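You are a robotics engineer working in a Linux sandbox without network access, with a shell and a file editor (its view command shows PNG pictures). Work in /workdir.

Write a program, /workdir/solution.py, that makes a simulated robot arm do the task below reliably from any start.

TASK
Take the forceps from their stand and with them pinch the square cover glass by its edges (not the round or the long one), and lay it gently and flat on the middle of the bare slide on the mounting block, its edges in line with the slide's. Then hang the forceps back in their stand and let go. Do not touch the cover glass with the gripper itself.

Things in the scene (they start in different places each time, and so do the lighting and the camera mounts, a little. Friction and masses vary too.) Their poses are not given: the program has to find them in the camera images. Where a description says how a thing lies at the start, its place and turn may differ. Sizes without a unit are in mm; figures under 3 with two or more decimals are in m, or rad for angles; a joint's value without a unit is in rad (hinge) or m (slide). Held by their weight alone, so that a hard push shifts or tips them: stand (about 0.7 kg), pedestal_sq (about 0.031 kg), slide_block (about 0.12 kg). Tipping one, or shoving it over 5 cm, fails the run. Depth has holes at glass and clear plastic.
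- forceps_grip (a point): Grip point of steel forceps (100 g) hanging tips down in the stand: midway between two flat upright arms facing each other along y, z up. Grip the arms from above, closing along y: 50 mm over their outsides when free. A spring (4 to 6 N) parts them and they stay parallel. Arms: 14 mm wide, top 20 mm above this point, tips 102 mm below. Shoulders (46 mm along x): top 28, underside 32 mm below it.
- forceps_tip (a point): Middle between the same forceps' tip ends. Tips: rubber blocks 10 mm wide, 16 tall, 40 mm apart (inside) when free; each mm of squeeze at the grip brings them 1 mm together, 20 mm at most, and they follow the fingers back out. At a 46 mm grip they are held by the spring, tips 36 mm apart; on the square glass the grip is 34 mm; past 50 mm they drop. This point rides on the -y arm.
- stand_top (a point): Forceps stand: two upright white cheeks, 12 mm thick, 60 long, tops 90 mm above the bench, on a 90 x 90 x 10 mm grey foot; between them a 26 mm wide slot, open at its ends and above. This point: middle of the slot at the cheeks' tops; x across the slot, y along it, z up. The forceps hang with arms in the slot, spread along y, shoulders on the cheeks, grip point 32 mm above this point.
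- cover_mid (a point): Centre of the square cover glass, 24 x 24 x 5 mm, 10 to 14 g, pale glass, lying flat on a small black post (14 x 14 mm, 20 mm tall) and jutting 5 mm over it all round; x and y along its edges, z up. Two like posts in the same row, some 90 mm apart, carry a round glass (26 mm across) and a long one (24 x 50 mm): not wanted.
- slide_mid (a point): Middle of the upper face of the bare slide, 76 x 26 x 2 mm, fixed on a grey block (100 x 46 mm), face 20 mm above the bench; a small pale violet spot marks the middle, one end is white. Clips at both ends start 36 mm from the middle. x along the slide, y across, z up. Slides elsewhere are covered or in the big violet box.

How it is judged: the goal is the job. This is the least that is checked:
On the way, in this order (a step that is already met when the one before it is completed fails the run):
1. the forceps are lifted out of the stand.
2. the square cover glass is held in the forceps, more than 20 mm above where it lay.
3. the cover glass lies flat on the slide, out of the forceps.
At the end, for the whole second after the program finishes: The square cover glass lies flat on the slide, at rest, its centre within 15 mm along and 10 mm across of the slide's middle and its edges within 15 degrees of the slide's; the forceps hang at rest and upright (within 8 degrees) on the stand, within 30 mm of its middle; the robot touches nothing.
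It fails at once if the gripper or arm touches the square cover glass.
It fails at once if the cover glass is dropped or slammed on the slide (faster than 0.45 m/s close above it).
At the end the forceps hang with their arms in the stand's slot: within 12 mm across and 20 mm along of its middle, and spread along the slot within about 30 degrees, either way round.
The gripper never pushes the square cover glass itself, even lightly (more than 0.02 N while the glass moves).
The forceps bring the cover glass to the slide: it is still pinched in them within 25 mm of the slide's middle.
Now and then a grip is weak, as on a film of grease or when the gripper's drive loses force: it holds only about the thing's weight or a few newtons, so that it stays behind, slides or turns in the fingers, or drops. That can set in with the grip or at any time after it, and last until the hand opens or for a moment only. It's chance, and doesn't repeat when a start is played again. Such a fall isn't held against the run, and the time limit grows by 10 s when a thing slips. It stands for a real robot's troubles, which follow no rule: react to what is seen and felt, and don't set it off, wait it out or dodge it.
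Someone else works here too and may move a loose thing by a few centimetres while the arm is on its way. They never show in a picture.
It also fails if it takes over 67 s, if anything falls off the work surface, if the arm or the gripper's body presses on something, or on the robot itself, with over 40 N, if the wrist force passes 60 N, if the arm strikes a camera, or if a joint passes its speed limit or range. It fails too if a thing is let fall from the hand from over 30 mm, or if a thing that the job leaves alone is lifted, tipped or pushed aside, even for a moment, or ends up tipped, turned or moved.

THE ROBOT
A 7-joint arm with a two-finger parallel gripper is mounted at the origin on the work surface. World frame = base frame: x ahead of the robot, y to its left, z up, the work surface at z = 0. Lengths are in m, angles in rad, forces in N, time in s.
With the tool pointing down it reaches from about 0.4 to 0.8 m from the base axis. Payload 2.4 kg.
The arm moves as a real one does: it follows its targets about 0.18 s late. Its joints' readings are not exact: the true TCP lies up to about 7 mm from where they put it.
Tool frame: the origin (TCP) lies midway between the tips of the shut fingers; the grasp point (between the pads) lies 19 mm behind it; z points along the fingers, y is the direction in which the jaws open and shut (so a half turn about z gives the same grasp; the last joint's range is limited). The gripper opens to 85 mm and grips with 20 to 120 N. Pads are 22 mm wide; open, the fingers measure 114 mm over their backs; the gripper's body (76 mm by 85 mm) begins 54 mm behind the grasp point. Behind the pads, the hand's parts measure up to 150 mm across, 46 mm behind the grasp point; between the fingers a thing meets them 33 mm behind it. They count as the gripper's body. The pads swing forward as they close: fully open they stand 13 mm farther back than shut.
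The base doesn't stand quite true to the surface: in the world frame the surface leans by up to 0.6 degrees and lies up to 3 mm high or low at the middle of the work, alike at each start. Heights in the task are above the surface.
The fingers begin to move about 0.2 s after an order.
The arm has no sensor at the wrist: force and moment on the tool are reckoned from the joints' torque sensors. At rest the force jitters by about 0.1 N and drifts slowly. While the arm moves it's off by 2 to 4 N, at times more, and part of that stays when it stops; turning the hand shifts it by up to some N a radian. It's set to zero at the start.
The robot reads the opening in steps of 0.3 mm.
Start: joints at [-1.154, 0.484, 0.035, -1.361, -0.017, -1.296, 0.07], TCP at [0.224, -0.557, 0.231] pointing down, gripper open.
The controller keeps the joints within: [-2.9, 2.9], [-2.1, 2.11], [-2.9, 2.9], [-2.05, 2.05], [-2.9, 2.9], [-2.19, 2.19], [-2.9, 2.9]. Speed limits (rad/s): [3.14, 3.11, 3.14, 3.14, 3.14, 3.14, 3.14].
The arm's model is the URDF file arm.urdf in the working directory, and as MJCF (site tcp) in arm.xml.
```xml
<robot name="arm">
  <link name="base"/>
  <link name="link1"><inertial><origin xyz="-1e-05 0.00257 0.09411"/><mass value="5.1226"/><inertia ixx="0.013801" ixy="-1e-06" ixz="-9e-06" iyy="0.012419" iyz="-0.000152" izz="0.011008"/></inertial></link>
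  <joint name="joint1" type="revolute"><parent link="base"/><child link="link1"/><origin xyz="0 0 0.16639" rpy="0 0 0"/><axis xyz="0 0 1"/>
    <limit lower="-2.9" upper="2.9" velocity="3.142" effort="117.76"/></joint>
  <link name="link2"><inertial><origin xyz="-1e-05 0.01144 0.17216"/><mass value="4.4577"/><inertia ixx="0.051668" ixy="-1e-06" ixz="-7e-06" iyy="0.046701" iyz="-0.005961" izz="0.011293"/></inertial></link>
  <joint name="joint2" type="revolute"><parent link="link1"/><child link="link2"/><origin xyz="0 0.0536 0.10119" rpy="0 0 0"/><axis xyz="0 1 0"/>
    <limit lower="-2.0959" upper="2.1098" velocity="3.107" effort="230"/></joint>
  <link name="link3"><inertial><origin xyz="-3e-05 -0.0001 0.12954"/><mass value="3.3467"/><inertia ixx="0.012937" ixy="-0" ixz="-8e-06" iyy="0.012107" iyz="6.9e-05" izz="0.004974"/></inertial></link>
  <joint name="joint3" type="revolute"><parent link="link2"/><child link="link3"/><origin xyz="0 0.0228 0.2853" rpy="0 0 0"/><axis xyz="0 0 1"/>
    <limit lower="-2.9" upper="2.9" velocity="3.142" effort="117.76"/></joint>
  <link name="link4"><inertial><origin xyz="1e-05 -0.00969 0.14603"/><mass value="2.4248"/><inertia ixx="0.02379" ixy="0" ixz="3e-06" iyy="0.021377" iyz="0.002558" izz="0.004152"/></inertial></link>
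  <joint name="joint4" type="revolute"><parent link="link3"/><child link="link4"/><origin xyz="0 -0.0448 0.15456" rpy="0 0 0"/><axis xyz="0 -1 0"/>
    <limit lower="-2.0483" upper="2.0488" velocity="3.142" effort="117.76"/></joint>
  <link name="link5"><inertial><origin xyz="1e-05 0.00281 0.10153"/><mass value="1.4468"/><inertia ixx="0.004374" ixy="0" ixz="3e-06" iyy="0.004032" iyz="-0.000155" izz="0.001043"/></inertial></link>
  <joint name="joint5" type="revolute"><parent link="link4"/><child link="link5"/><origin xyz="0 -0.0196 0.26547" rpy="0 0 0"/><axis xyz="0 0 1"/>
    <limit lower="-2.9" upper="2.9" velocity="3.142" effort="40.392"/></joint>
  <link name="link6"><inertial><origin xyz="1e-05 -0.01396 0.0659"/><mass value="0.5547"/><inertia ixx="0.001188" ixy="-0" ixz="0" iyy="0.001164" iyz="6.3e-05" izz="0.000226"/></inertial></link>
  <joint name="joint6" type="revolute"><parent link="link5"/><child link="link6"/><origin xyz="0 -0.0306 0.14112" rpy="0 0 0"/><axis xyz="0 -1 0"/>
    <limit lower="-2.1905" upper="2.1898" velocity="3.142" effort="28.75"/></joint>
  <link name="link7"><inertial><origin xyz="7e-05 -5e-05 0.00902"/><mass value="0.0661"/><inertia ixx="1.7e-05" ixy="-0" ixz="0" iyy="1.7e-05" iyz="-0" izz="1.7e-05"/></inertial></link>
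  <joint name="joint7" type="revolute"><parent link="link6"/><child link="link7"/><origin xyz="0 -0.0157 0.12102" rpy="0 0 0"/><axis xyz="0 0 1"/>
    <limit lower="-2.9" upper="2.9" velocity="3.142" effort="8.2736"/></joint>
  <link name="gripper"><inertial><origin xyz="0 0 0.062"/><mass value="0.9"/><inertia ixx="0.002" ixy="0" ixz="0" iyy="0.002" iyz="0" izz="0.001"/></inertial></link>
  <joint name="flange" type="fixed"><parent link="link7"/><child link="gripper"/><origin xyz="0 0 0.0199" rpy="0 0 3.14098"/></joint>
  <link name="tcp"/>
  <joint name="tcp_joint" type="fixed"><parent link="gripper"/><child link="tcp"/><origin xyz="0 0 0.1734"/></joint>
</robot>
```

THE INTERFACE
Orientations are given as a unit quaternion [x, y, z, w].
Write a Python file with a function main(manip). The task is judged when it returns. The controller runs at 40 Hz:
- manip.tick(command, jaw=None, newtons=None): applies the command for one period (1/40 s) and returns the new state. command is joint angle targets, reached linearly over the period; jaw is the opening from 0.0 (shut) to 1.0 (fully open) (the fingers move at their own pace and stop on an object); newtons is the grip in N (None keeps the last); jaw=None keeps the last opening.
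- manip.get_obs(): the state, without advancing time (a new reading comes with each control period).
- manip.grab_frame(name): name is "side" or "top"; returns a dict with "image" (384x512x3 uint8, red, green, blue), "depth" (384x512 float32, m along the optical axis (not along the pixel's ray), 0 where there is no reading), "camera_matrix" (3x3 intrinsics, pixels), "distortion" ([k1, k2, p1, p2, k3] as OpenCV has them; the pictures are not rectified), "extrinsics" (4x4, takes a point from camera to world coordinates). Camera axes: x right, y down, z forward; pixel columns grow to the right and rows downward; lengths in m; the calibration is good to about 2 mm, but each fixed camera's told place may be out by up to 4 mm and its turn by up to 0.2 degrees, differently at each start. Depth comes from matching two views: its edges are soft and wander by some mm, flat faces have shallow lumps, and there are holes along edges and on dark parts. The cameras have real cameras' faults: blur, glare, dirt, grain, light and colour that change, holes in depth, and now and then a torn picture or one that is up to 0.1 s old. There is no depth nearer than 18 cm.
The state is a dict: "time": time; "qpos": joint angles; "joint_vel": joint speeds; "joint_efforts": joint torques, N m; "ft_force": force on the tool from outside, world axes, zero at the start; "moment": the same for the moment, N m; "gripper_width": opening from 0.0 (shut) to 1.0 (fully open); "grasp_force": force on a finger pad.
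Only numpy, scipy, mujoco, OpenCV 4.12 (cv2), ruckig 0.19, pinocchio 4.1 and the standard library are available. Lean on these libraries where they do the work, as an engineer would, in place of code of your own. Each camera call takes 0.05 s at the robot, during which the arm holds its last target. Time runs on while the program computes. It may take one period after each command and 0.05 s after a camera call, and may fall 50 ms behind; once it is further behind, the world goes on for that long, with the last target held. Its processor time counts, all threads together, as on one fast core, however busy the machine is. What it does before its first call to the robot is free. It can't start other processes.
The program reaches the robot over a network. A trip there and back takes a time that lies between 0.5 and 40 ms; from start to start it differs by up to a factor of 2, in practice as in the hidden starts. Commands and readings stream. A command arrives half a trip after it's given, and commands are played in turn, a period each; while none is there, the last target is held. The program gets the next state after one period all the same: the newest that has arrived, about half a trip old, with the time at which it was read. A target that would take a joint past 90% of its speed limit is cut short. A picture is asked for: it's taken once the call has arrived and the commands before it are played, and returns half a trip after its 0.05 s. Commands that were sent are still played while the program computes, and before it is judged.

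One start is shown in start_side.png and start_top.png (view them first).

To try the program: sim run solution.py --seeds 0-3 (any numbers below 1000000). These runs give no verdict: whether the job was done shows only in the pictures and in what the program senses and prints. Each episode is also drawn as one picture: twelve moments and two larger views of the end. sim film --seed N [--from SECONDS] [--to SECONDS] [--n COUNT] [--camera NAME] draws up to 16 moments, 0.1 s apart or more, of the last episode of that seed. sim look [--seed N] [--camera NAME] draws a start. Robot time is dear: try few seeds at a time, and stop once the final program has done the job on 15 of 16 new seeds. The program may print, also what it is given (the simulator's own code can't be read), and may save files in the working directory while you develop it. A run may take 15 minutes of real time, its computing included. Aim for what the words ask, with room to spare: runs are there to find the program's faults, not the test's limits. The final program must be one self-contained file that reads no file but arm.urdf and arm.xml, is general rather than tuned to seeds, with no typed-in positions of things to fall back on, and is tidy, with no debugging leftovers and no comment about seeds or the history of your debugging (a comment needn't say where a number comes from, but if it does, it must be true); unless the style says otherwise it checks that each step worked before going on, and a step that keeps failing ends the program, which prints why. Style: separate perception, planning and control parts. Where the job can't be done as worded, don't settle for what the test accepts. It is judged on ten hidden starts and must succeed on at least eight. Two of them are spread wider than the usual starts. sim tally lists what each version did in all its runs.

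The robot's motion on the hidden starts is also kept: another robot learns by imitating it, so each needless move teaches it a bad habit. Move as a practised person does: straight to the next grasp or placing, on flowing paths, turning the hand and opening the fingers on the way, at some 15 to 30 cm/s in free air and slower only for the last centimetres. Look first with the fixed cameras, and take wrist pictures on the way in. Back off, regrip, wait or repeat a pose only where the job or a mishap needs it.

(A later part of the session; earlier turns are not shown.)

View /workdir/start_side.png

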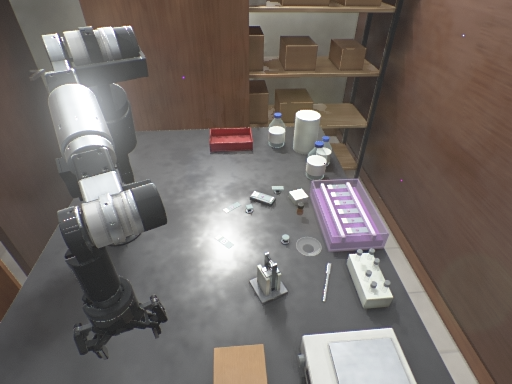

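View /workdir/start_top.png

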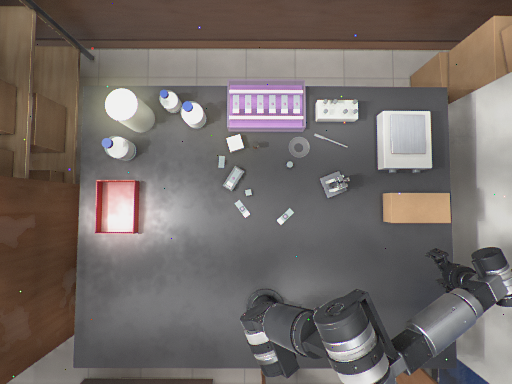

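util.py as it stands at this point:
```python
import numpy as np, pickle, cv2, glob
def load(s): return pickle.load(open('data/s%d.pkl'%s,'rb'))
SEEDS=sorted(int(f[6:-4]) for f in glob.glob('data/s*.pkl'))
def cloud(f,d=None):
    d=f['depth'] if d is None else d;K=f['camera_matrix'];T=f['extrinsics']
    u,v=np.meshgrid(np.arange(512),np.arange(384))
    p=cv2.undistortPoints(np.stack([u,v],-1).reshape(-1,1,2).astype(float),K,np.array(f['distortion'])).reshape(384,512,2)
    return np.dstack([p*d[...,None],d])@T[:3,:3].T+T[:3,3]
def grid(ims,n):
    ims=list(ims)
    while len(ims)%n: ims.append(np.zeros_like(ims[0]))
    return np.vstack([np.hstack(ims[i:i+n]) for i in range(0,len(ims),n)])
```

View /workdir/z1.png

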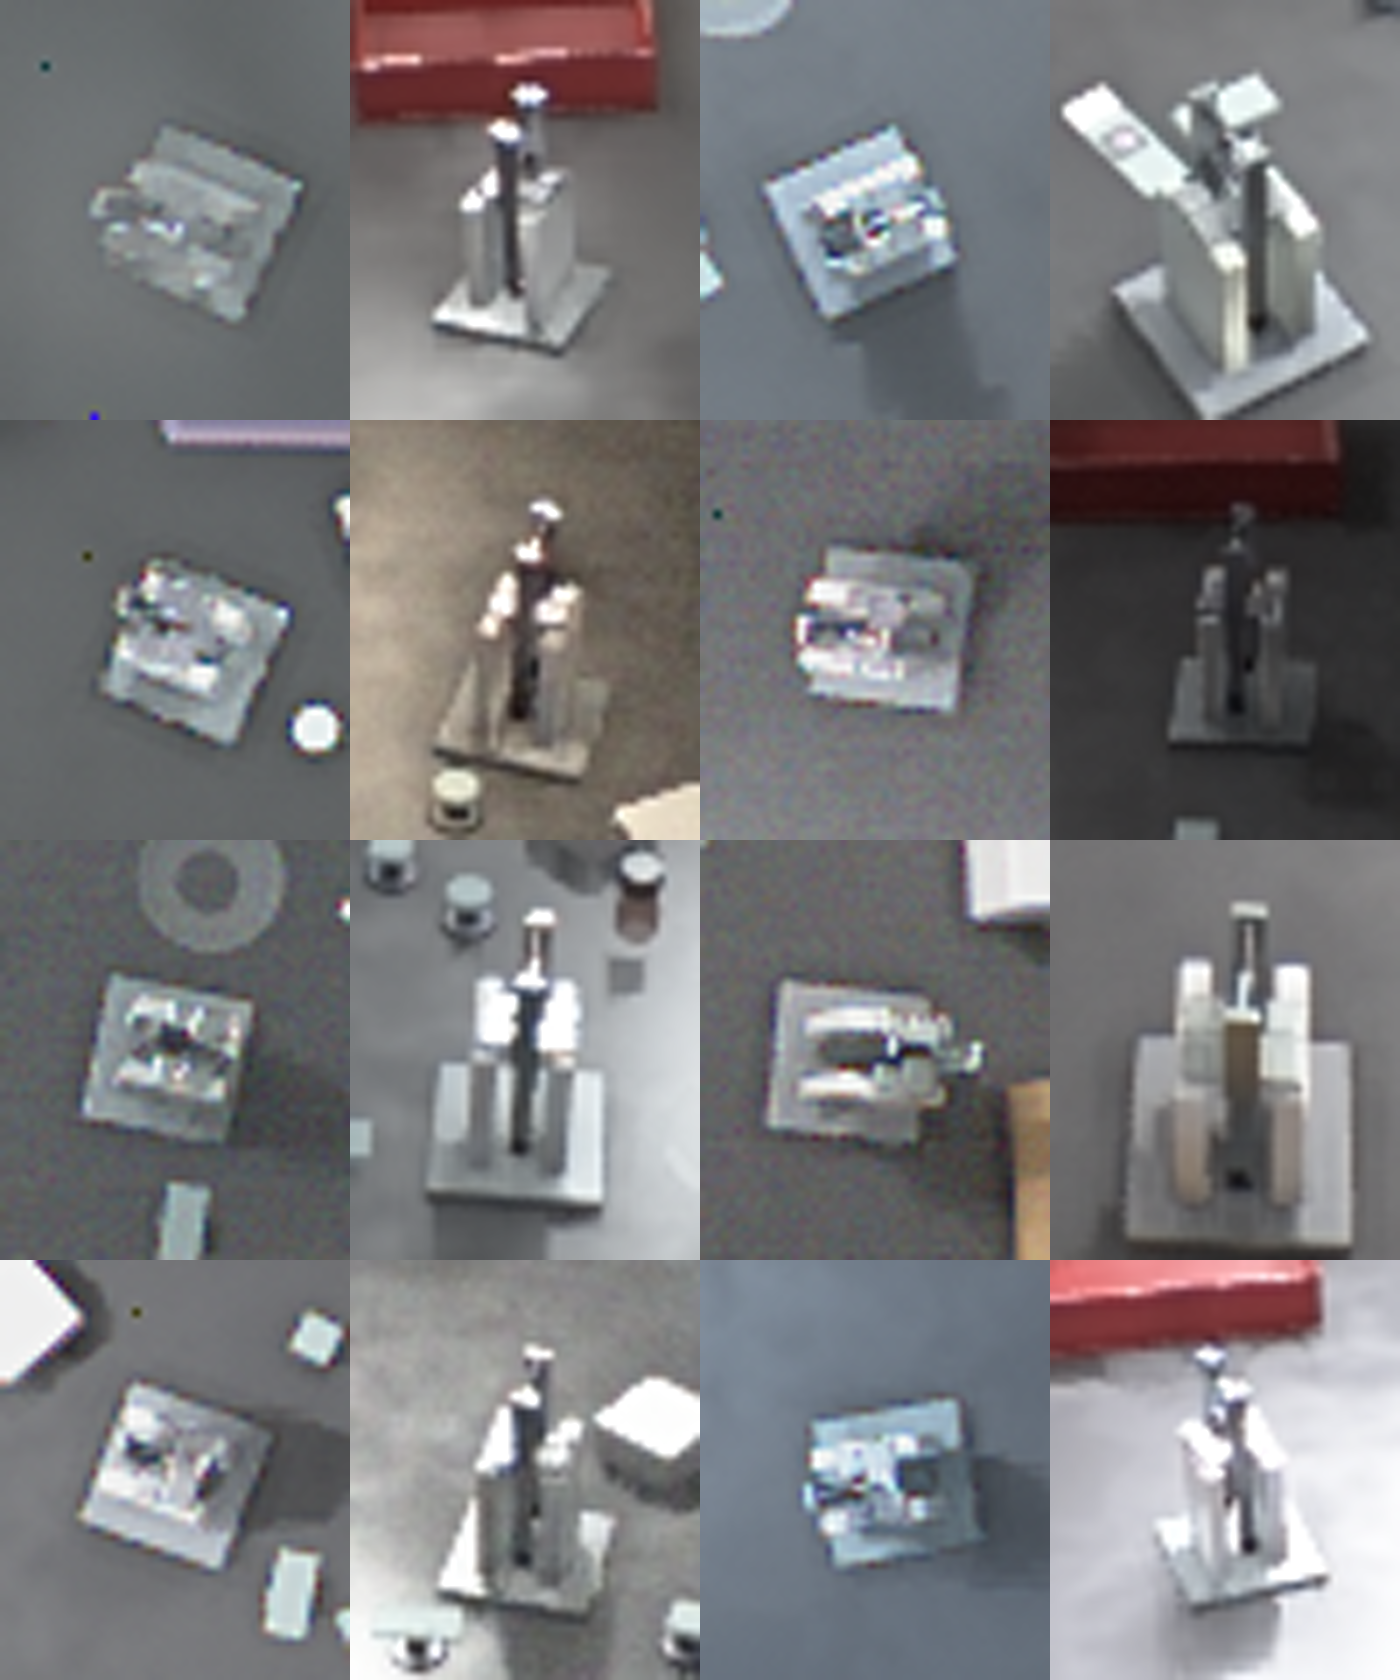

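```bash
cd /workdir; cat > percep.py <<'E'
"""Lay the square cover glass on the bare slide with the forceps, then hang them back."""
from dataclasses import dataclass

import cv2
import mujoco
import numpy as np
from scipy import ndimage
from scipy.spatial.transform import Rotation

cv2.setNumThreads(1)
MM = 1e-3

GLASS_UNDERSIDE = 20 * MM
GLASS_TOP = 25 * MM
SLIDE_FACE = 20 * MM
STAND_TOP = 90 * MM
GRIP_HEIGHT = 122 * MM      # the forceps' grip point while they hang in the stand
FORCEPS_LENGTH = 102 * MM   # grip point to tip ends


class TaskError(Exception):
    """A step failed for good."""


def turn(yaw):
    c, s = np.cos(yaw), np.sin(yaw)
    return np.array([[c, -s, 0], [s, c, 0], [0, 0, 1]])


def nearest_turn(yaw, reference, period):
    """The angle equal to yaw, modulo period, that is closest to reference."""
    return reference + (yaw - reference + period / 2) % period - period / 2


def transform(matrix, points):
    return points @ matrix[:3, :3].T + matrix[:3, 3]


# ----------------------------------------------------------------------------------------
# Perception. Everything is in the bench frame: the world frame, leaned and raised so that
# the surface is z = 0. A pose is (x, y, z, yaw).
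# ----------------------------------------------------------------------------------------

class Shape:
    """Upright prisms (outline, bottom, top, material), given in mm."""

    def __init__(self, *prisms):
        self.faces, vertices, normals, centres, shades = [], [], [], [], {}
        for outline, bottom, top, material in prisms:
            n, first = len(outline), len(vertices)
            vertices += [(x, y, z) for z in (top, bottom) for x, y in outline]
            faces = [(np.arange(n), (0, 0, 1), "top")]
            for i in range(n if top > bottom else 0):
                j = (i + 1) % n
                dx, dy = outline[j] - outline[i]
                faces.append((np.array([i, j, n + j, n + i]), (dy, -dx, 0), i if n == 4 else 0))
            for corners, normal, side in faces:
                self.faces.append((first + corners, shades.setdefault((material, side), len(shades) + 1)))
                normals.append(normal)
                centres.append((*outline.mean(0), bottom))
        self.vertices = np.array(vertices) * MM
        self.normals = np.array(normals, float)
        self.centres = np.array(centres) * MM
        self.anchors = self.vertices[[corners[0] for corners, _ in self.faces]]
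        self.shades = len(shades) + 1

    def placed(self, pose):
        return self.vertices @ turn(pose[3]).T + pose[:3]

    def visible_faces(self, pose, eye):
        """The faces turned to a camera above, in the order in which to paint them."""
        eye = (eye - pose[:3]) @ turn(pose[3])
        facing = np.sum((eye - self.anchors) * self.normals, 1) > 0
        away = np.abs(self.centres - eye)
        order = np.lexsort((-away[:, 1], -away[:, 0], self.centres[:, 2]))
        return [self.faces[i] for i in order if facing[i]]


def box(size_x, size_y, bottom, top, material, x=0, y=0):
    outline = np.array([(-1, -1), (1, -1), (1, 1), (-1, 1)]) * (size_x / 2, size_y / 2) + (x, y)
    return outline, bottom, top, material


def disc(diameter, bottom, top, material):
    angles = np.arange(12) * np.pi / 6
    return np.c_[np.cos(angles), np.sin(angles)] * diameter * 0.512, bottom, top, material


def forceps(width, tip):
    """Prisms of forceps that measure width over their arms and end at height tip."""
    prisms = []
    for side in (-1, 1):
        y = side * (width / 2 - 2)
        prisms += [box(10, 5, tip - 0.1, tip + 16, "rubber", y=y - side / 2),
                   box(14, 4, tip + 16, tip + 74, "arm", y=y)]
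    return prisms


STAND_PRISMS = [box(90, 90, 0, 10, "foot"),
                box(12, 60, 10, 90, "cheek", x=-19), box(12, 60, 10, 90, "cheek", x=19)]
EMPTY_STAND = Shape(*STAND_PRISMS)
LOADED_STAND = Shape(*STAND_PRISMS,
                     *[(o, 10, t, m) if m == "arm" and 0 else (o, b, t, m) for o, b, t, m in forceps(50, 20)],
                     box(46, 30, 90, 94, "shoulder"),
                     box(14, 4, 94, 142, "handle", y=-23), box(14, 4, 94, 142, "handle", y=23))
POST = [disc(30, 0, 3, "base"), box(14, 14, 3, 20, "post")]
SQUARE_GLASS = Shape(*POST, box(24, 24, 20, 25, "glass"))
ROUND_GLASS = Shape(*POST, disc(26, 20, 25, "glass"))
LONG_GLASS = Shape(*POST, box(50, 24, 20, 25, "glass"))
BLOCK = Shape(box(100, 46, 0, 18, "block"), box(76, 26, 20, 20, "slide"),
              box(18, 26, 20.1, 20.1, "end a", x=-29), box(18, 26, 20.1, 20.1, "end b", x=29),
              disc(10, 20.1, 20.1, "spot"),
              box(8, 30, 22, 22, "clip", x=-40), box(8, 30, 22, 22, "clip", x=40))


class Camera:
    """A fixed camera and its place in the bench frame."""

    def __init__(self, name, frame):
        self.name = name
        self.matrix = np.array(frame["camera_matrix"], float)
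        self.distortion = np.array(frame["distortion"], float)
        self.pose = np.array(frame["extrinsics"], float)
        rows, columns = frame["depth"].shape
        pixels = np.mgrid[:rows, :columns][::-1].reshape(2, -1).T.astype(np.float32)
        rays = cv2.undistortPoints(pixels[:, None], self.matrix, self.distortion).reshape(rows, columns, 2)
        self.rays = np.dstack([rays, np.ones((rows, columns), np.float32)])

    @property
    def eye(self):
        return self.pose[:3, 3]

    def project(self, points):
        local = (points - self.eye) @ self.pose[:3, :3]
        x, y = local[..., 0] / local[..., 2], local[..., 1] / local[..., 2]
        k1, k2, p1, p2, k3 = self.distortion
        r2 = x * x + y * y
        radial = 1 + r2 * (k1 + r2 * (k2 + r2 * k3))
        u = x * radial + 2 * p1 * x * y + p2 * (r2 + 2 * x * x)
        v = y * radial + p1 * (r2 + 2 * y * y) + 2 * p2 * x * y
        return np.stack([u, v], -1) * self.matrix.diagonal()[:2] + self.matrix[:2, 2]


class View:
    """A few frames of one camera, merged against grain and torn pictures."""

    def __init__(self, camera, frames):
        self.camera = camera
        greys = np.array([cv2.cvtColor(f["image"], cv2.COLOR_RGB2GRAY) for f in frames], np.float32)
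        depths = np.array([f["depth"] for f in frames], np.float32)
        self.grey = greys.mean(0) if len(frames) < 3 else \
            (greys.sum(0) - greys.max(0) - greys.min(0)) / (len(frames) - 2)
        readings = np.count_nonzero(depths, axis=0)
        self.holes = (1 - readings / len(frames)).astype(np.float32)
        self.depth = np.where(self.holes < 0.6, depths.sum(0) / np.maximum(readings, 1), 0).astype(np.float32)

    def points(self):
        """Each pixel's point; NaN at holes."""
        depth = np.where(self.depth > 0, self.depth, np.float32(np.nan))
        return transform(self.camera.pose.astype(np.float32), self.camera.rays * depth[..., None])

    def rectified(self, image, grid, height):
        """A per-pixel image resampled on the level plane at the given height."""
        pixels = self.camera.project(np.dstack([grid.xy, np.full(grid.shape, height)]))
        return cv2.remap(image, pixels.astype(np.float32), None, cv2.INTER_LINEAR)


class Grid:
    """Cells on the bench; the first index runs along x."""

    def __init__(self, low, high, step):
        self.step = step
        self.xy = np.dstack(np.meshgrid(np.arange(low[0], high[0], step),
                                        np.arange(low[1], high[1], step), indexing="ij"))
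        self.shape = self.xy.shape[:2]

    def offsets(self, radius):
        n = int(np.ceil(radius / self.step))
        return np.mgrid[-n:n + 1, -n:n + 1] * self.step

    def contrast(self, image, inside, around):
        """Mean of image under one mask minus its mean under another, at every cell."""
        kernel = inside / inside.sum() - around / around.sum()
        return cv2.filter2D(image, -1, kernel.astype(np.float32), borderType=cv2.BORDER_REPLICATE)


class Patch:
    """Compares a shape with the pixels around it. Each face's shade is solved for, not assumed."""

    OVERSAMPLE = 4

    def __init__(self, view, shape, pose, blur, margin, backdrop=None):
        self.camera, self.shape = view.camera, shape
        self.faces = shape.visible_faces(pose, view.camera.eye)
        corners = view.camera.project(shape.placed(pose))
        self.low = np.maximum(corners.min(0).astype(int) - margin - 1, 0)
        high = np.minimum(corners.max(0).astype(int) + margin + 3, view.grey.shape[::-1])
        window = np.s_[self.low[1]:high[1], self.low[0]:high[0]]
        self.rows, self.columns = view.grey[window].shape
        self.blur = np.hypot(blur, 0.5)
        size = (self.columns, self.rows)
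        outline = cv2.resize(np.float32(self.paint(pose) > 0), size, interpolation=cv2.INTER_AREA)
        self.used = cv2.distanceTransform(np.uint8(outline < 0.3), cv2.DIST_L2, 3) <= margin

        def pixels(image):
            return (cv2.GaussianBlur(image[window], (0, 0), blur) if blur else image[window])[self.used]

        self.grey = pixels(view.grey)
        v, u = np.nonzero(self.used)
        ground = [np.ones(len(u)), u / self.columns - 0.5, v / self.rows - 0.5]
        if backdrop is not None:
            ground.append(pixels(backdrop.grey) / 100)
        self.ground = np.array(ground).T
        v, u = np.mgrid[:self.rows * self.OVERSAMPLE, :self.columns * self.OVERSAMPLE] // self.OVERSAMPLE
        self.bins = (v * self.columns + u) * shape.shades
        self.weights = np.ones(len(self.grey))

    def paint(self, pose):
        corners = (self.camera.project(self.shape.placed(pose)) - self.low + 0.5) * self.OVERSAMPLE - 0.5
        corners = np.round(corners * 16).astype(np.int32)
        canvas = np.zeros((self.rows * self.OVERSAMPLE, self.columns * self.OVERSAMPLE), np.uint8)
        for indices, shade in self.faces:
            cv2.fillConvexPoly(canvas, corners[indices], shade, cv2.LINE_8, 4)
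        return canvas

    def design(self, pose):
        """Each shade's share of each pixel."""
        counts = np.bincount((self.bins + self.paint(pose)).ravel(),
                             minlength=self.rows * self.columns * self.shape.shades)
        shares = counts.reshape(self.rows, self.columns, -1).astype(np.float32) / self.OVERSAMPLE ** 2
        shares = cv2.GaussianBlur(shares, (0, 0), self.blur)[self.used]
        return np.hstack([shares[:, :1] * self.ground, shares[:, 1:]])

    def solve(self, pose):
        """Fit the shades robustly; returns the residuals."""
        design = self.design(pose)
        for _ in range(2):
            weighted = design * self.weights[:, None]
            self.inverse = np.linalg.solve(weighted.T @ design + 1e-3 * np.eye(design.shape[1]), weighted.T)
            self.shading = self.inverse @ self.grey
            residuals = self.grey - design @ self.shading
            self.scale = max(1.5 * np.median(np.abs(residuals)), 2.0)
            self.weights = 1 / (1 + (residuals / (3 * self.scale)) ** 2)
        self.last_design = design
        return residuals

    def normal_equations(self, pose, steps):
        residuals = self.solve(pose)
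        slopes = np.array([(self.design(pose + step) - self.design(pose - step)) @ self.shading / 2
                           for step in steps]).T
        slopes -= self.last_design @ (self.inverse @ slopes)
        weighted = slopes.T * self.weights / self.scale ** 2
        return weighted @ slopes, weighted @ residuals

    def misfit(self, pose):
        """The share of the patch's contrast that the shape leaves unexplained."""
        flat = self.grey - self.ground @ np.linalg.lstsq(self.ground, self.grey, rcond=None)[0]
        return np.abs(self.solve(pose)).mean() / np.abs(flat).mean()


def fit(views, shape, pose, blurs=(1.0, 0.0), axes=(0, 1, 3), backdrop=None, rounds=4):
    """Refine a pose, coarse to fine. Returns it and its misfit."""
    pose = np.array(pose, float)
    radius = np.linalg.norm(shape.vertices[:, :2], axis=1).max()
    for blur in blurs:
        patches = [Patch(view, shape, pose, blur, 3 + int(blur), backdrop) for view in views]
        steps = np.diag([1, 1, 1, 1.5 / radius])[list(axes)] * (1 + blur) * MM
        for _ in range(rounds):
            equations = [patch.normal_equations(pose, steps) for patch in patches]
            matrix, vector = (sum(terms) for terms in zip(*equations))
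            move = np.clip(1.3 * np.linalg.solve(matrix + 0.1 * np.eye(len(axes)), vector), -2, 2)
            pose += move @ steps
            if np.abs(move).max() < 0.1:
                break
    return pose, np.mean([patch.misfit(pose) for patch in patches])


def best_fit(views, shape, starts, **options):
    """Fit coarsely from each start, then refine the best."""
    pose, _ = min((fit(views, shape, start, blurs=(1.0,), rounds=3, **options) for start in starts),
                  key=lambda result: result[1])
    return fit(views, shape, pose, **options)


WORK_AREA = Grid((0.30, -0.52), (0.84, 0.52), 3 * MM)


def level(view):
    """Fit the bench's plane in a view; returns (slope x, slope y, height at the origin)."""
    points = view.points()[::2, ::2].reshape(-1, 3)
    points = points[(np.abs(points - (0.52, 0, 0)) < (0.27, 0.45, 0.025)).all(1)].astype(float)
    design = np.c_[points[:, :2], np.ones(len(points))]
    plane = np.array([0, 0, np.median(points[:, 2])])
    for tolerance in (8 * MM, 5 * MM, 4 * MM):
        near = np.abs(design @ plane - points[:, 2]) < tolerance
        plane = np.linalg.lstsq(design[near], points[near, 2], rcond=None)[0]
    return plane


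def bench_frame(plane):
    matrix = np.eye(4)
    matrix[:3, :3] = Rotation.from_rotvec([plane[1], -plane[0], 0]).as_matrix()
    matrix[2, 3] = plane[2]
    return matrix


def level_cameras(views):
    """Put the cameras into the bench frame, each true to the surface; returns that frame."""
    planes = [level(view) for view in views]
    bench = bench_frame(np.mean(planes, 0))
    for view, plane in zip(views, planes):
        pose = np.linalg.inv(bench_frame(plane)) @ view.camera.pose
        pose[:2, 3] = transform(np.linalg.inv(bench), view.camera.eye)[:2]
        view.camera.pose = pose
    return bench


def height_map(view, grid):
    """The highest depth point over each cell."""
    points = view.points().reshape(-1, 3)
    points = points[np.isfinite(points[:, 2])]
    cells = np.round((points[:, :2] - grid.xy[0, 0]) / grid.step).astype(int)
    inside = ((cells >= 0) & (cells < grid.shape)).all(1)
    heights = np.zeros(grid.shape, np.float32)
    np.maximum.at(heights, tuple(cells[inside].T), points[inside, 2])
    return heights


def find_stand(top, side):
    grid = WORK_AREA
    heights = ndimage.maximum_filter(height_map(top, grid), 2)
    radius = np.hypot(*grid.offsets(66 * MM))
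    tall = np.float32((heights > 60 * MM) & (heights < 155 * MM))
    score = grid.contrast(tall, radius < 28 * MM, (radius > 48 * MM) & (radius < 66 * MM))
    results = []
    for cell in peaks(score, 30, 0.6 * score.max())[:3]:
        near = np.linalg.norm(grid.xy - grid.xy[cell], axis=2) < 48 * MM
        x, y = grid.xy[near & (tall > 0)].mean(0)
        starts = [(x, y, 0, yaw) for yaw in np.radians(np.arange(-90, 90, 18))]
        results.append(best_fit([top, side], LOADED_STAND, starts))
    return results


def peaks(score, spacing, least):
    cells = np.argwhere((score == ndimage.maximum_filter(score, spacing)) & (score > least))
    return sorted(map(tuple, cells), key=lambda cell: -score[cell])


def block_guess(views, grid):
    raised = 0
    for view in views:
        heights = view.points()[..., 2]
        likely = np.where(np.isnan(heights), 0.4, np.abs(heights - 18 * MM) < 8 * MM)
        raised = raised + view.rectified(np.float32(likely), grid, 18 * MM) / len(views)
    dx, dy = grid.offsets(70 * MM)
    best = (-1, None)
    for yaw in np.radians(np.arange(-90, 90, 10)):
        c, s = np.cos(yaw), np.sin(yaw)
        outside = np.maximum(np.abs(c * dx + s * dy) - 50 * MM, np.abs(c * dy - s * dx) - 23 * MM)
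        score = grid.contrast(raised, (outside < 0) & (outside > -12 * MM), (outside > 3 * MM) & (outside < 13 * MM))
        cell = np.unravel_index(score.argmax(), grid.shape)
        if score[cell] > best[0]:
            best = (score[cell], np.array([*grid.xy[cell], 0, yaw]))
    return best


def glass_candidates(views, grid):
    holes = np.mean([view.rectified(view.holes, grid, GLASS_TOP - 2 * MM) for view in views], 0)
    radius = np.hypot(*grid.offsets(28 * MM))
    score = grid.contrast(holes, radius < 12 * MM, (radius > 19 * MM) & (radius < 28 * MM))
    return [(score[cell], grid.xy[cell]) for cell in peaks(score, 9, 0.4)[:8]]
E
cat > t1.py <<'E'
from percep import *
import util,time,sys
np.set_printoptions(precision=1,suppress=True,linewidth=200)
def fmt(p): return np.r_[p[:2]*1000,np.degrees(p[3])]
def show(v,shape,p,n=(50,60),z=7):
    P=Patch(v,shape,p,0,3);r=P.solve(p);a=np.zeros(P.used.shape);b=a.copy();a[P.used]=P.grey;b[P.used]=P.grey-r
    o=np.zeros((n[1],2*n[0]));a=a[:n[1],:n[0]];b=b[:n[1],:n[0]];o[:a.shape[0],:a.shape[1]]=a;o[:a.shape[0],n[0]:n[0]+a.shape[1]]=b
    return cv2.resize(np.clip(o,0,255).astype(np.uint8),None,fx=z,fy=z,interpolation=cv2.INTER_NEAREST)
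def views(s,n=8):
    fr=util.load(s)[:n];V=[View(Camera(fr[k]['name'],fr[k]),fr[k::2]) for k in (0,1)];level_cameras(V);return V
if __name__=='__main__':
  A=[];B=[];C=[]
  for s in util.SEEDS:
    t=time.process_time();V=views(s);t1=time.process_time()
    R=find_stand(*V);t2=time.process_time()
    print('seed',s,'stand',[(fmt(p),round(m,2)) for p,m in R])
    p=min(R,key=lambda r:r[1])[0];ps=[fit([v],LOADED_STAND,p) for v in V]
    print('   stand',fmt(ps[1][0])-fmt(ps[0][0]),round(ps[0][1],2),round(ps[1][1],2))
    A+=[show(v,LOADED_STAND,q[0],(45,60),4) for v,q in zip(V,ps)]
    t3=time.process_time();sc,g=block_guess(V,WORK_AREA);t4=time.process_time();ps=[fit([v],BLOCK,g,blurs=(1.5,.7,0)) for v in V]
    print('   block',fmt(ps[1][0])-fmt(ps[0][0]),round(ps[0][1],2),round(ps[1][1],2),round(sc,2),fmt(g),fmt(ps[0][0]))
    B+=[show(v,BLOCK,q[0],(40,40),5) for v,q in zip(V,ps)]
    out=[]
    for sc,xy in glass_candidates(V,WORK_AREA):
        q,m=best_fit(V[:1],SQUARE_GLASS,[(*xy,0,y) for y in (0,.52,1.05)]);q2,m2=fit(V[:1],ROUND_GLASS,q,axes=(0,1))
        out.append((m,m2,q));print('      cand %.2f'%sc,fmt(q),'%.3f %.3f'%(m,m2))
    q=min(out,key=lambda o:o[0]+(o[0]-o[1]))[2];q2,m=fit(V[1:],SQUARE_GLASS,q,blurs=(1.5,.7,0))
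    print('   glass',fmt(q2)-fmt(q),round(m,2),'   t %.2f %.2f %.2f %.2f'%(t1-t,t2-t1,t4-t3,time.process_time()-t4))
    C+=[show(V[0],SQUARE_GLASS,q,(22,22),9),show(V[1],SQUARE_GLASS,q2,(22,22),9)]
  cv2.imwrite('z1.png',util.grid(A,4));cv2.imwrite('z2.png',util.grid(B,4));cv2.imwrite('z3.png',util.grid(C,4))
E
OPENBLAS_NUM_THREADS=1 python3 t1.py
```

View /workdir/z1.png

View /workdir/z3.png

```text
seed 0 stand [(array([427.4, 305.2, -23.8]), np.float64(0.55)), (array([ 628.2, -518.3,  -91.4]), np.float64(0.46)), (array([ 774.4, -514.9,   77. ]), np.float64(0.51))]
   stand [-0.6  3.2  1.5] 0.37 0.47
   block [-2.1 -4.7  0.3] 0.19 0.24 0.65 [ 480. -121.   20.] [ 480.5 -115.6   15. ]
      cand 0.93 [489.5 -25.5 -23.6] 0.184 0.132
      cand 0.93 [596.5 -57.6  -7.1] 0.127 0.222
      cand 0.74 [ 511.2 -110.4   11.5] 0.631 0.662
      cand 0.72 [601.5  88.2  42. ] 0.627 0.558
      cand 0.71 [585.2  82.2  -2.1] 0.706 0.596
      cand 0.58 [ 644.7 -146.2    6.3] 0.734 0.707
      cand 0.57 [ 454.1 -123.7   18.1] 0.647 0.621
      cand 0.54 [766.4 154.2  26.3] 0.769 0.671
   glass [-1.8 -4.1  0.6] 0.17    t 0.10 2.56 0.34 0.52
seed 1 stand [(array([ 492.5, -190.9,   23.6]), np.float64(0.62)), (array([ 765.1, -512.9,   80.1]), np.float64(0.57)), (array([ 440.5, -499.7,  -68.2]), np.float64(0.74))]
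   stand [-12.2   4.6 -12. ] 0.49 0.49
   block [ 4.6 -4.5 -2.4] 0.18 0.17 0.55 [438. 368. -10.] [435.2 371.7  -6.4]
      cand 0.90 [605.6  19.   41.8] 0.252 0.214
      cand 0.88 [625.4 132.4   1.4] 0.229 0.291
      cand 0.74 [507.3 -68.4  24.1] 0.569 0.585
      cand 0.66 [470.2 370.9   2.9] 0.611 0.614
      cand 0.62 [459.1 -87.   32. ] 0.568 0.598
      cand 0.58 [ 629.9 -129.2   86.7] 0.910 0.731
      cand 0.54 [402.9 379.1  87.2] 0.497 0.496
      cand 0.50 [ 663.7 -120.9  -33.1] 0.953 0.353
   glass [ 4.6 -3.7  1. ] 0.43    t 0.09 2.56 0.34 0.53
seed 2 stand [(array([497.2, 162.9, -20.9]), np.float64(0.5)), (array([ 783.2, -509.5,   76.3]), np.float64(0.57)), (array([ 635.2, -513.4,  -89.3]), np.float64(0.51))]
   stand [-4.3  3.   2.9] 0.38 0.57
   block [-3.7  0.4 -0.4] 0.19 0.21 0.75 [ 414. -178.  -30.] [ 416.3 -176.5  -30.8]
      cand 0.92 [617.6   6.9  69.3] 0.226 0.174
      cand 0.88 [676.5 171.2  22.8] 0.178 0.239
      cand 0.76 [ 442.1 -195.1   53.8] 0.602 0.617
      cand 0.74 [596.1 -56.2   8.2] 0.608 0.579
      cand 0.73 [577.3 -60.2  13. ] 0.603 0.556
      cand 0.56 [ 428.9 -112.9   22.7] 0.411 0.444
      cand 0.55 [ 397.8 -165.6  -35.4] 0.617 0.703
      cand 0.55 [ 646.7 -108.     6.1] 0.733 0.764
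   glass [-3.5  0.9 -0.3] 0.28    t 0.08 2.34 0.34 0.53
seed 4 stand [(array([610.2, 143.6, -21.2]), np.float64(0.5)), (array([ 766.7, -515.5,   84.7]), np.float64(0.62)), (array([ 404.2, -493.6,   56.9]), np.float64(0.87))]
   stand [4.1 2.2 1.6] 0.39 0.58
   block [ 2.9 -0.2  0.7] 0.17 0.18 0.77 [ 528. -184.  -20.] [ 525.4 -183.3  -23.2]
      cand 0.95 [ 561.8 -120.6   39.2] 0.154 0.224
      cand 0.94 [557.2  64.   17.3] 0.189 0.146
      cand 0.76 [ 552.2 -198.4   46.1] 0.571 0.562
      cand 0.73 [553.2 -24.1  15.9] 0.624 0.604
      cand 0.73 [568.6 -24.5  58.4] 0.567 0.550
      cand 0.63 [ 499.8 -175.1   16.1] 0.611 0.622
      cand 0.57 [ 645.2 -173.4   89.7] 0.948 0.223
      cand 0.55 [760.9 157.3  29.8] 0.691 0.685
   glass [2.1 0.4 2.9] 0.2    t 0.20 2.47 0.35 0.67
seed 6 stand [(array([451. , 299.5,  -5.7]), np.float64(0.56)), (array([ 779.1, -510.6,   41.4]), np.float64(0.56)), (array([ 627.4, -517. ,  -88.1]), np.float64(0.53))]
   stand [-4.8  7.2  3.7] 0.44 0.56
   block [1.2 0.1 0.1] 0.18 0.23 0.75 [ 546. -256.  -10.] [ 546.3 -255.2  -12. ]
      cand 0.92 [625.6  18.4  11.9] 0.246 0.204
      cand 0.89 [416.2 143.8  84.3] 0.180 0.270
      cand 0.77 [ 578.6 -267.1   77.1] 0.544 0.548
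      cand 0.73 [ 546.9 -117.3    0.8] 0.542 0.624
      cand 0.72 [ 529.2 -118.     1.5] 0.568 0.571
      cand 0.60 [ 518.9 -249.1    2.1] 0.619 0.613
      cand 0.60 [ 621.9 -113.3   38.7] 0.727 0.781
      cand 0.57 [464.3 -88.7  -3. ] 0.444 0.415
   glass [2.7 2.4 2.2] 0.16    t 0.11 2.81 0.38 0.57
seed 9 stand [(array([ 555. , -260.7,   12.6]), np.float64(0.59)), (array([ 555. , -260.7,   12.6]), np.float64(0.59)), (array([ 438.5, -527.6,  -90.1]), np.float64(0.46))]
   stand [-1.  10.5 -1. ] 0.37 0.29
   block [-7.4  2.5 -1. ] 0.19 0.2 0.73 [480. 284.  30.] [484.6 286.1  28.7]
      cand 0.89 [541.   80.6  59.3] 0.339 0.263
      cand 0.87 [656.3  56.3  88.6] 0.319 0.351
      cand 0.74 [581.9 -69.3  25.1] 0.663 0.606
      cand 0.72 [602.  -64.3  20.9] 0.588 0.578
      cand 0.68 [513.5 309.6  29.4] 0.628 0.624
      cand 0.56 [696.3  14.1  75. ] 0.904 0.903
      cand 0.55 [690.1 -99.8 -38.1] 0.907 0.915
      cand 0.55 [ 643.  -103.2   24.3] 0.730 0.776
   glass [-8.2  2.4  9.9] 0.57    t 0.11 2.62 0.34 0.55
seed 11 stand [(array([460.5, 293.2, -22.8]), np.float64(0.63)), (array([460.5, 293.2, -22.8]), np.float64(0.63)), (array([460.5, 293.2, -22.8]), np.float64(0.63))]
   stand [ 3.7 -6.5  2.9] 0.5 0.66
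   block [ 3.9 -6.5  0.1] 0.23 0.21 0.71 [ 426. -253.  -30.] [ 425.5 -247.7  -25.4]
      cand 0.92 [505.5 -77.1  46. ] 0.197 0.169
      cand 0.89 [478.6 -15.9  11.5] 0.169 0.243
      cand 0.75 [ 454.4 -267.8   59. ] 0.559 0.574
      cand 0.71 [563.2 -43.8  42. ] 0.583 0.577
      cand 0.69 [583.5 -43.9  -5.6] 0.605 0.614
      cand 0.59 [ 641.1 -143.7   63.1] 0.907 0.261
      cand 0.58 [ 406.9 -122.1   37.4] 0.439 0.469
      cand 0.56 [ 395.2 -239.7   67.8] 0.603 0.597
   glass [ 3.4 -5.8 -7.9] 0.32    t 0.13 1.87 0.34 0.57
seed 13 stand [(array([570. , -99.1, -13.2]), np.float64(0.56)), (array([570. , -99.1, -13.2]), np.float64(0.56)), (array([ 400.9, -524. ,  -89.7]), np.float64(0.58))]
   stand [ 1.2 -3.  -0.1] 0.5 0.56
   block [-0.5 -3.7 -0.9] 0.22 0.23 0.66 [516. 227. -30.] [515.6 231.7 -34.4]
      cand 0.94 [568.2  73.3  -4.3] 0.259 0.190
      cand 0.93 [528.8 119.7  77.8] 0.221 0.290
      cand 0.74 [544.6 216.9  64.8] 0.639 0.653
      cand 0.73 [ 472.9 -100.5   -9.2] 0.626 0.671
      cand 0.68 [463.2 -99.9  86.4] 0.573 0.587
      cand 0.56 [ 674.7 -124.4   81.8] 0.575 0.370
      cand 0.55 [664.5  49.8  64.2] 0.806 0.824
      cand 0.54 [764.5 145.5  -0.1] 0.744 0.706
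   glass [ 1.3 -2.6 -1.6] 0.29    t 0.11 2.43 0.35 0.56
seed 16 stand [(array([ 494.4, -406.7,   -8.1]), np.float64(0.58)), (array([ 772.1, -517.5,   78.6]), np.float64(0.54)), (array([ 625.8, -520.5,  -88.8]), np.float64(0.56))]
   stand [-8.3  8.7 -8.2] 0.45 0.49
   block [-2.7 -0.1 -0.5] 0.2 0.24 0.62 [573. 245.  20.] [574.4 246.4  23.9]
      cand 0.96 [590.9  16.7  61. ] 0.280 0.236
      cand 0.92 [616.6 -51.4  10.3] 0.218 0.303
      cand 0.71 [539.5  53.9   0.3] 0.597 0.593
      cand 0.70 [604.9 263.   24.9] 0.629 0.649
      cand 0.69 [523.   53.5  95.3] 0.592 0.593
      cand 0.61 [ 465.3 -126.6   21.6] 0.377 0.427
      cand 0.60 [546.5 237.4  19.5] 0.465 0.477
      cand 0.60 [691.1  23.3  66.2] 0.788 0.781
   glass [-0.9  0.9 -3.9] 0.25    t 0.10 2.76 0.34 0.52
seed 18 stand [(array([ 487.7, -307.4,  -21.6]), np.float64(0.37)), (array([ 777.1, -509.9,   76.6]), np.float64(0.48)), (array([ 628.1, -513.7,  -89.3]), np.float64(0.45))]
   stand [-0.  -1.1  0. ] 0.31 0.43
   block [-3.4 -0.3  0.5] 0.16 0.18 0.7 [387. 185.  10.] [388.1 186.    5.3]
      cand 0.96 [627.7  29.2  74.9] 0.230 0.190
      cand 0.92 [536.8  59.7  91.5] 0.183 0.255
      cand 0.74 [545.5 -69.6  91.4] 0.554 0.529
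      cand 0.74 [422.  197.8  -4.1] 0.559 0.607
      cand 0.72 [529.4 -63.2   1.1] 0.631 0.610
      cand 0.60 [351.2 187.6   7.3] 0.556 0.523
      cand 0.59 [701.8  20.9  71.2] 0.672 0.652
      cand 0.58 [630.  -98.8  94.5] 0.721 0.925
   glass [-1.8  0.2 -4.9] 0.2    t 0.09 2.54 0.35 0.55
seed 21 stand [(array([570.8, 144.6, -19.8]), np.float64(0.62)), (array([570.8, 144.6, -19.8]), np.float64(0.62)), (array([ 772.9, -512.5,   79.4]), np.float64(0.64))]
   stand [-3.9 -4.1  3.5] 0.6 0.62
   block [-2.7 -2.4 -0.3] 0.17 0.24 0.74 [ 543. -244.  -30.] [ 546.5 -241.8  -26.9]
      cand 0.98 [581.6 -97.4   5.4] 0.241 0.203
      cand 0.94 [652.1  58.9  62.8] 0.198 0.254
      cand 0.77 [ 570.8 -262.6   55.2] 0.601 0.560
      cand 0.74 [493.4  76.3 -14.8] 0.577 0.673
      cand 0.73 [502.   73.5  75.3] 0.590 0.619
      cand 0.62 [ 521.6 -232.1  -34.4] 0.608 0.630
      cand 0.57 [651.  -86.7  52.6] 0.791 0.795
      cand 0.53 [768.1 150.4   5.6] 0.711 0.748
   glass [-2.9  0.2 11.4] 0.34    t 0.09 2.36 0.35 0.56
seed 26 stand [(array([444.3, 280.9,   9.5]), np.float64(0.69)), (array([ 773.5, -510.8,   77.7]), np.float64(0.53)), (array([ 400.5, -522.2,  -89.4]), np.float64(0.56))]
   stand [-4.6 11.  -6.8] 0.42 0.47
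   block [ 1.1 -0.   0.2] 0.19 0.32 0.75 [ 564. -127.  -20.] [ 561.8 -124.9  -23.2]
      cand 0.93 [582.9 100.4  22.1] 0.189 0.248
      cand 0.93 [560.1 -22.8  64. ] 0.270 0.182
      cand 0.77 [ 590.4 -142.   -18. ] 0.596 0.625
      cand 0.76 [ 460.  -166.6  -20. ] 0.600 0.668
      cand 0.75 [ 471.5 -171.3   71.5] 0.599 0.609
      cand 0.62 [ 537.2 -116.6  -16.8] 0.627 0.625
      cand 0.59 [631.7 -55.4  -5.8] 0.708 0.723
      cand 0.56 [ 394.7 -103.4  -41.5] 0.530 0.432
   glass [-3.5  4.3 -9.1] 0.37    t 0.13 2.61 0.37 0.56
seed 27 stand [(array([ 661.1, -191.4,   -8.9]), np.float64(0.42)), (array([ 632. , -515.7,  -87.4]), np.float64(0.56)), (array([ 770.6, -512.8,   75. ]), np.float64(0.7))]
   stand [-2.6  1.   1. ] 0.38 0.41
   block [-3.1  4.4 -0.7] 0.16 0.16 0.68 [630. 116. -20.] [632.6 115.  -20.1]
      cand 0.92 [571.   -8.2  33.6] 0.215 0.151
      cand 0.72 [664.2 107.7  67.2] 0.544 0.561
      cand 0.71 [609.9 -71.2  14.5] 0.590 0.566
      cand 0.71 [590.5 -76.8  18.4] 0.606 0.636
      cand 0.63 [611.2 124.2  71.3] 0.666 0.662
      cand 0.61 [457.1 -10.3  96. ] 0.413 0.466
      cand 0.58 [673.4   4.8  48.8] 0.697 0.779
      cand 0.57 [ 555.8 -167.2   39.9] 0.935 0.268
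   glass [-2.   4.3 25.8] 0.2    t 0.16 2.91 0.35 0.54
seed 31 stand [(array([ 640.7, -228.2,   -1.5]), np.float64(0.49)), (array([ 779.2, -511.8,   46.5]), np.float64(0.51)), (array([ 436.1, -497.6,  -60.6]), np.float64(0.74))]
   stand [-4.8 -2.7 -1.2] 0.38 0.49
   block [-8.3 -1.2 -0.4] 0.22 0.41 0.65 [438. 185. -20.] [441.5 187.9 -21.9]
      cand 0.91 [ 531.  -149.4   78.3] 0.187 0.239
      cand 0.91 [576.2  92.7  33.6] 0.220 0.172
      cand 0.73 [536.4 -14.8   8.9] 0.565 0.576
      cand 0.71 [517.2 -16.6   1.1] 0.504 0.528
      cand 0.70 [468.6 179.3  85.1] 0.589 0.597
      cand 0.57 [ 685.2 -111.3   54.9] 0.434 0.360
      cand 0.55 [419.  192.9  70. ] 0.697 0.670
      cand 0.54 [ 701.3 -122.6  -33.9] 0.853 0.354
   glass [-5.9  0.   2.5] 0.34    t 0.13 2.76 0.34 0.57
```

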